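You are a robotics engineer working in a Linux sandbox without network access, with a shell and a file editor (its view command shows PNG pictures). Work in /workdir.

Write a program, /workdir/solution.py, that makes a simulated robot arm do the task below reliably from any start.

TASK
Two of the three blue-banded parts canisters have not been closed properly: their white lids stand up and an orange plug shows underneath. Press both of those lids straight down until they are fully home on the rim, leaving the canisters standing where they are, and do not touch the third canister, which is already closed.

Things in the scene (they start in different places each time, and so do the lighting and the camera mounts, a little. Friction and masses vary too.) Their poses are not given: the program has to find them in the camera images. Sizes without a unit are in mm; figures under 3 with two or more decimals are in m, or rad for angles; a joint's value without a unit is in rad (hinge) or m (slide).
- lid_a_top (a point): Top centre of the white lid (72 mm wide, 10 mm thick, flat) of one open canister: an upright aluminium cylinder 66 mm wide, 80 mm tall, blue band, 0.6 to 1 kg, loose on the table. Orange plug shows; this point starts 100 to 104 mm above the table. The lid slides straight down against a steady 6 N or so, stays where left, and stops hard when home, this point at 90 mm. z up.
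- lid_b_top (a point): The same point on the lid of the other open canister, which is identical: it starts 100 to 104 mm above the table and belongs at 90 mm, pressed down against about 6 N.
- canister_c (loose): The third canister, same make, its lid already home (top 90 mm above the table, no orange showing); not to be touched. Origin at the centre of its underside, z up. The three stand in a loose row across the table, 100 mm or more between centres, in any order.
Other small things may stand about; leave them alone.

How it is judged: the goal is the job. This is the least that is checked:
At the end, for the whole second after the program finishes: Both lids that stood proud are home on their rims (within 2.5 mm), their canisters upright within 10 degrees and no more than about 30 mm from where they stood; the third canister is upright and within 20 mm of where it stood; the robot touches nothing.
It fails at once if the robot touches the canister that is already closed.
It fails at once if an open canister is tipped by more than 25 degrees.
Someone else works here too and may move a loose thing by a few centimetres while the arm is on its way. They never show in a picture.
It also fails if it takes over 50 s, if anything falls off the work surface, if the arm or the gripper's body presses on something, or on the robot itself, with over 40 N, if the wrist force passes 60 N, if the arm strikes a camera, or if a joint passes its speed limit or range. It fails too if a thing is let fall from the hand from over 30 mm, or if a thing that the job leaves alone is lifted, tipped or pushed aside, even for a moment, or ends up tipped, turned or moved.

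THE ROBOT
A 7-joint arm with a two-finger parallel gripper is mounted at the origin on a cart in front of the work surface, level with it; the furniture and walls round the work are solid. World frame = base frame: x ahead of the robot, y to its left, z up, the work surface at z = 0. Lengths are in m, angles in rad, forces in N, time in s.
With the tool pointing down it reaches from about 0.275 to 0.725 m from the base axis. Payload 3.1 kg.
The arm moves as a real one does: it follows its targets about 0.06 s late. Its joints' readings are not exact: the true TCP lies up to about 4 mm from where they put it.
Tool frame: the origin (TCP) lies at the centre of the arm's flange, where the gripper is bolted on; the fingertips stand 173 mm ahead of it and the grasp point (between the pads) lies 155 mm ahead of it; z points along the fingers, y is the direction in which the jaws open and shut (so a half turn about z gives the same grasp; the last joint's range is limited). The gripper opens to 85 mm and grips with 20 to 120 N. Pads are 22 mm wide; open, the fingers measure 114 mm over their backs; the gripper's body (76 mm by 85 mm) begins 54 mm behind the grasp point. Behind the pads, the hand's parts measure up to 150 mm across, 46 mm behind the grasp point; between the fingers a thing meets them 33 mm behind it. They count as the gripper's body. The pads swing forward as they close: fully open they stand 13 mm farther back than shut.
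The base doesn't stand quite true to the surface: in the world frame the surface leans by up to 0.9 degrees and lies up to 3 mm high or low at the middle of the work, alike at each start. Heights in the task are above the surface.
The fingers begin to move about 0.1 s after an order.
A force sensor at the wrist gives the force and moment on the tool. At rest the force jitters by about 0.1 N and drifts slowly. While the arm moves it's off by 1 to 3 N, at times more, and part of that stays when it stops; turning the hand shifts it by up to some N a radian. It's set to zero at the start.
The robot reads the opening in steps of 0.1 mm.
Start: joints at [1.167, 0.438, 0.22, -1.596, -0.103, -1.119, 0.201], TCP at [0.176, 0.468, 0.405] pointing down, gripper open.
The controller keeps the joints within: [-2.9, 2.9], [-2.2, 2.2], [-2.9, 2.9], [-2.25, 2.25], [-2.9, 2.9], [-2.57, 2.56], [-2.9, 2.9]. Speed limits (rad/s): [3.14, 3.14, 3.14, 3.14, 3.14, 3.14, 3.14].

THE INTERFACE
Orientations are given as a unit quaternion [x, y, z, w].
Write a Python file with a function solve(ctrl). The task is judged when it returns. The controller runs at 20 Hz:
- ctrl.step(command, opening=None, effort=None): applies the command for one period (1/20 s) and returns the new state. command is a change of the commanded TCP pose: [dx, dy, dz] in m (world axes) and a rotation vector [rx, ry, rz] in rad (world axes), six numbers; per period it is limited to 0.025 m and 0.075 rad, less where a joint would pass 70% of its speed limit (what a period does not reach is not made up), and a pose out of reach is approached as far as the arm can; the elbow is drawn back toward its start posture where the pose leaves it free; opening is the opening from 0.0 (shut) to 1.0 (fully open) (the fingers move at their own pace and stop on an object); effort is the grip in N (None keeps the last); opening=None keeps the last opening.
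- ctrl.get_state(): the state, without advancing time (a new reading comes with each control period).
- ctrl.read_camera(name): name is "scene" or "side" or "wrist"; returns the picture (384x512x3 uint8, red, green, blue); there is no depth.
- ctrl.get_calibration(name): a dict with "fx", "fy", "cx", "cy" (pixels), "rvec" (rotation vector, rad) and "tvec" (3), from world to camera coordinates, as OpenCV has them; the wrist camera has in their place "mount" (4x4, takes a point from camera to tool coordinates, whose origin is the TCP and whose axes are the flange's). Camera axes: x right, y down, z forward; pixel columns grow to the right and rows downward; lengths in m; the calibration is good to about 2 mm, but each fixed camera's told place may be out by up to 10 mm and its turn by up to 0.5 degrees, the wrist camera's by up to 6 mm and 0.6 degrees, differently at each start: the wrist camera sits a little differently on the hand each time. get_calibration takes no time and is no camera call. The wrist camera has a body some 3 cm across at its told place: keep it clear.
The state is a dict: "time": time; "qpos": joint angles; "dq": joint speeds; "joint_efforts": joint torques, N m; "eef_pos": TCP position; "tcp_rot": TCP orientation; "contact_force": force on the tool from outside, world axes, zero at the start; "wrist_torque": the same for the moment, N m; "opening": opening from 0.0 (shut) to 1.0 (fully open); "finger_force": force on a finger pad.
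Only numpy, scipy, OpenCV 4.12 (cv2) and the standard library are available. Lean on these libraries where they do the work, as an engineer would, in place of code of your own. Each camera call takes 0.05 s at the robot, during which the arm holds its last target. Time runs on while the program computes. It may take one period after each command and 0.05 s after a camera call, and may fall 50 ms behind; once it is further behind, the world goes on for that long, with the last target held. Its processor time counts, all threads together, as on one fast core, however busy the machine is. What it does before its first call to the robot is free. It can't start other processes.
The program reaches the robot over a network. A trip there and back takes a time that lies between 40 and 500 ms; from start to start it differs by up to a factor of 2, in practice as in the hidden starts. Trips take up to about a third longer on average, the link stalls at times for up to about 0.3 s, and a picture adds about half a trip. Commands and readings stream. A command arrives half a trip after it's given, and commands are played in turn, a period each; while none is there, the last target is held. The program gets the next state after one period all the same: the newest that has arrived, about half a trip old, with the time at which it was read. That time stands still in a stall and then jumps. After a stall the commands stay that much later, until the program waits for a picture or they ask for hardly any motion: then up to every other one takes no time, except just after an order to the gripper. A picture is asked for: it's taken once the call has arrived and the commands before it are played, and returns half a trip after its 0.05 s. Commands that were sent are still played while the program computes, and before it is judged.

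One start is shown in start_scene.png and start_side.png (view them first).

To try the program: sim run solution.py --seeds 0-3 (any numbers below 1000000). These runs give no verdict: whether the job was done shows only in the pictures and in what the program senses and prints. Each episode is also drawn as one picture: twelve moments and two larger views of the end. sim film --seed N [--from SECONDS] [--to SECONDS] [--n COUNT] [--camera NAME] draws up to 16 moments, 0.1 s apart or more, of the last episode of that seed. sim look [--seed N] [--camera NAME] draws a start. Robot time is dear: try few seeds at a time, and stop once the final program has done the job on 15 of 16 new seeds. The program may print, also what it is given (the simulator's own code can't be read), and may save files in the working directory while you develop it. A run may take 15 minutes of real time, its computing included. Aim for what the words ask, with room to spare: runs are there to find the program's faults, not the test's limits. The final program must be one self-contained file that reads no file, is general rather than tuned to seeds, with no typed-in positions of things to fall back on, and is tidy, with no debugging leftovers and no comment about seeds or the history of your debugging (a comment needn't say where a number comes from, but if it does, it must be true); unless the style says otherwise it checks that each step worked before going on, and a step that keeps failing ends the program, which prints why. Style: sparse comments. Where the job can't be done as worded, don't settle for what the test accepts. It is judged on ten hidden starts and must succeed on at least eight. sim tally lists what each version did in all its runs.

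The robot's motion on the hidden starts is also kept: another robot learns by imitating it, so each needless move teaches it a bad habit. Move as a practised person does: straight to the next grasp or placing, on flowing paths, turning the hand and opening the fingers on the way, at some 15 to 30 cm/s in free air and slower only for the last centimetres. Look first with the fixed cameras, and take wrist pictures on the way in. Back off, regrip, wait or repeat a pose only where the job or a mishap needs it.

View /workdir/start_scene.png

View /workdir/start_side.png

```bash
cd /workdir; ls -la; sim --help; sim run --help; sim look --help; nproc
```

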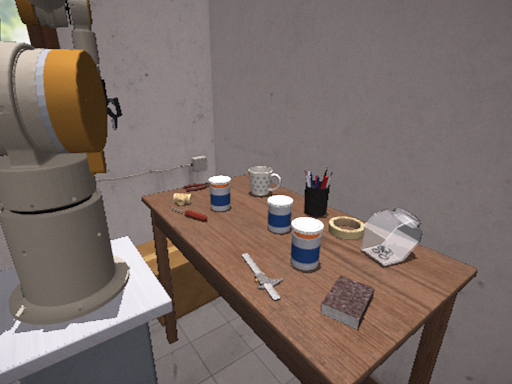

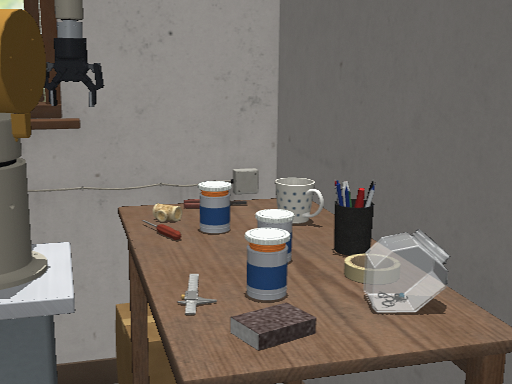

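```text
total 560
drwxr-xr-x  3 agent agent   4096 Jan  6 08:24 .
drwxr-xr-x 23 root  root    4096 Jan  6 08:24 ..
drwxr-xr-x  2 agent agent   4096 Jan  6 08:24 pics
-rw-r--r--  1 agent agent 305743 Jan  1  1970 start_scene.png
-rw-r--r--  1 agent agent 251511 Jan  1  1970 start_side.png
usage: sim [-h] {run,look,film,tally} ...

positional arguments:
  {run,look,film,tally}

options:
  -h, --help            show this help message and exit
usage: sim run [-h] [--seeds SEEDS] [--film] program

positional arguments:
  program

options:
  -h, --help     show this help message and exit
  --seeds SEEDS
  --film
usage: sim look [-h] [--seed SEED] [--camera CAMERA]

options:
  -h, --help       show this help message and exit
  --seed SEED
  --camera CAMERA
4
```

```bash
cd /workdir; for s in 0 1 2 3 4 5; do for c in scene side; do sim look --seed $s --camera $c; done; done; sim look --seed 0 --camera wrist; ls pics; python3 -c "import cv2,scipy;print(cv2.__version__,scipy.__version__)"
```

```text
picture: /workdir/pics/look_1.png
picture: /workdir/pics/look_2.png
picture: /workdir/pics/look_3.png
picture: /workdir/pics/look_4.png
picture: /workdir/pics/look_5.png
picture: /workdir/pics/look_6.png
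picture: /workdir/pics/look_7.png
picture: /workdir/pics/look_8.png
picture: /workdir/pics/look_9.png
picture: /workdir/pics/look_10.png
picture: /workdir/pics/look_11.png
picture: /workdir/pics/look_12.png
picture: /workdir/pics/look_13.png
look_1.png
look_10.png
look_11.png
look_12.png
look_13.png
look_2.png
look_3.png
look_4.png
look_5.png
look_6.png
look_7.png
look_8.png
look_9.png
4.12.0 1.16.1
```

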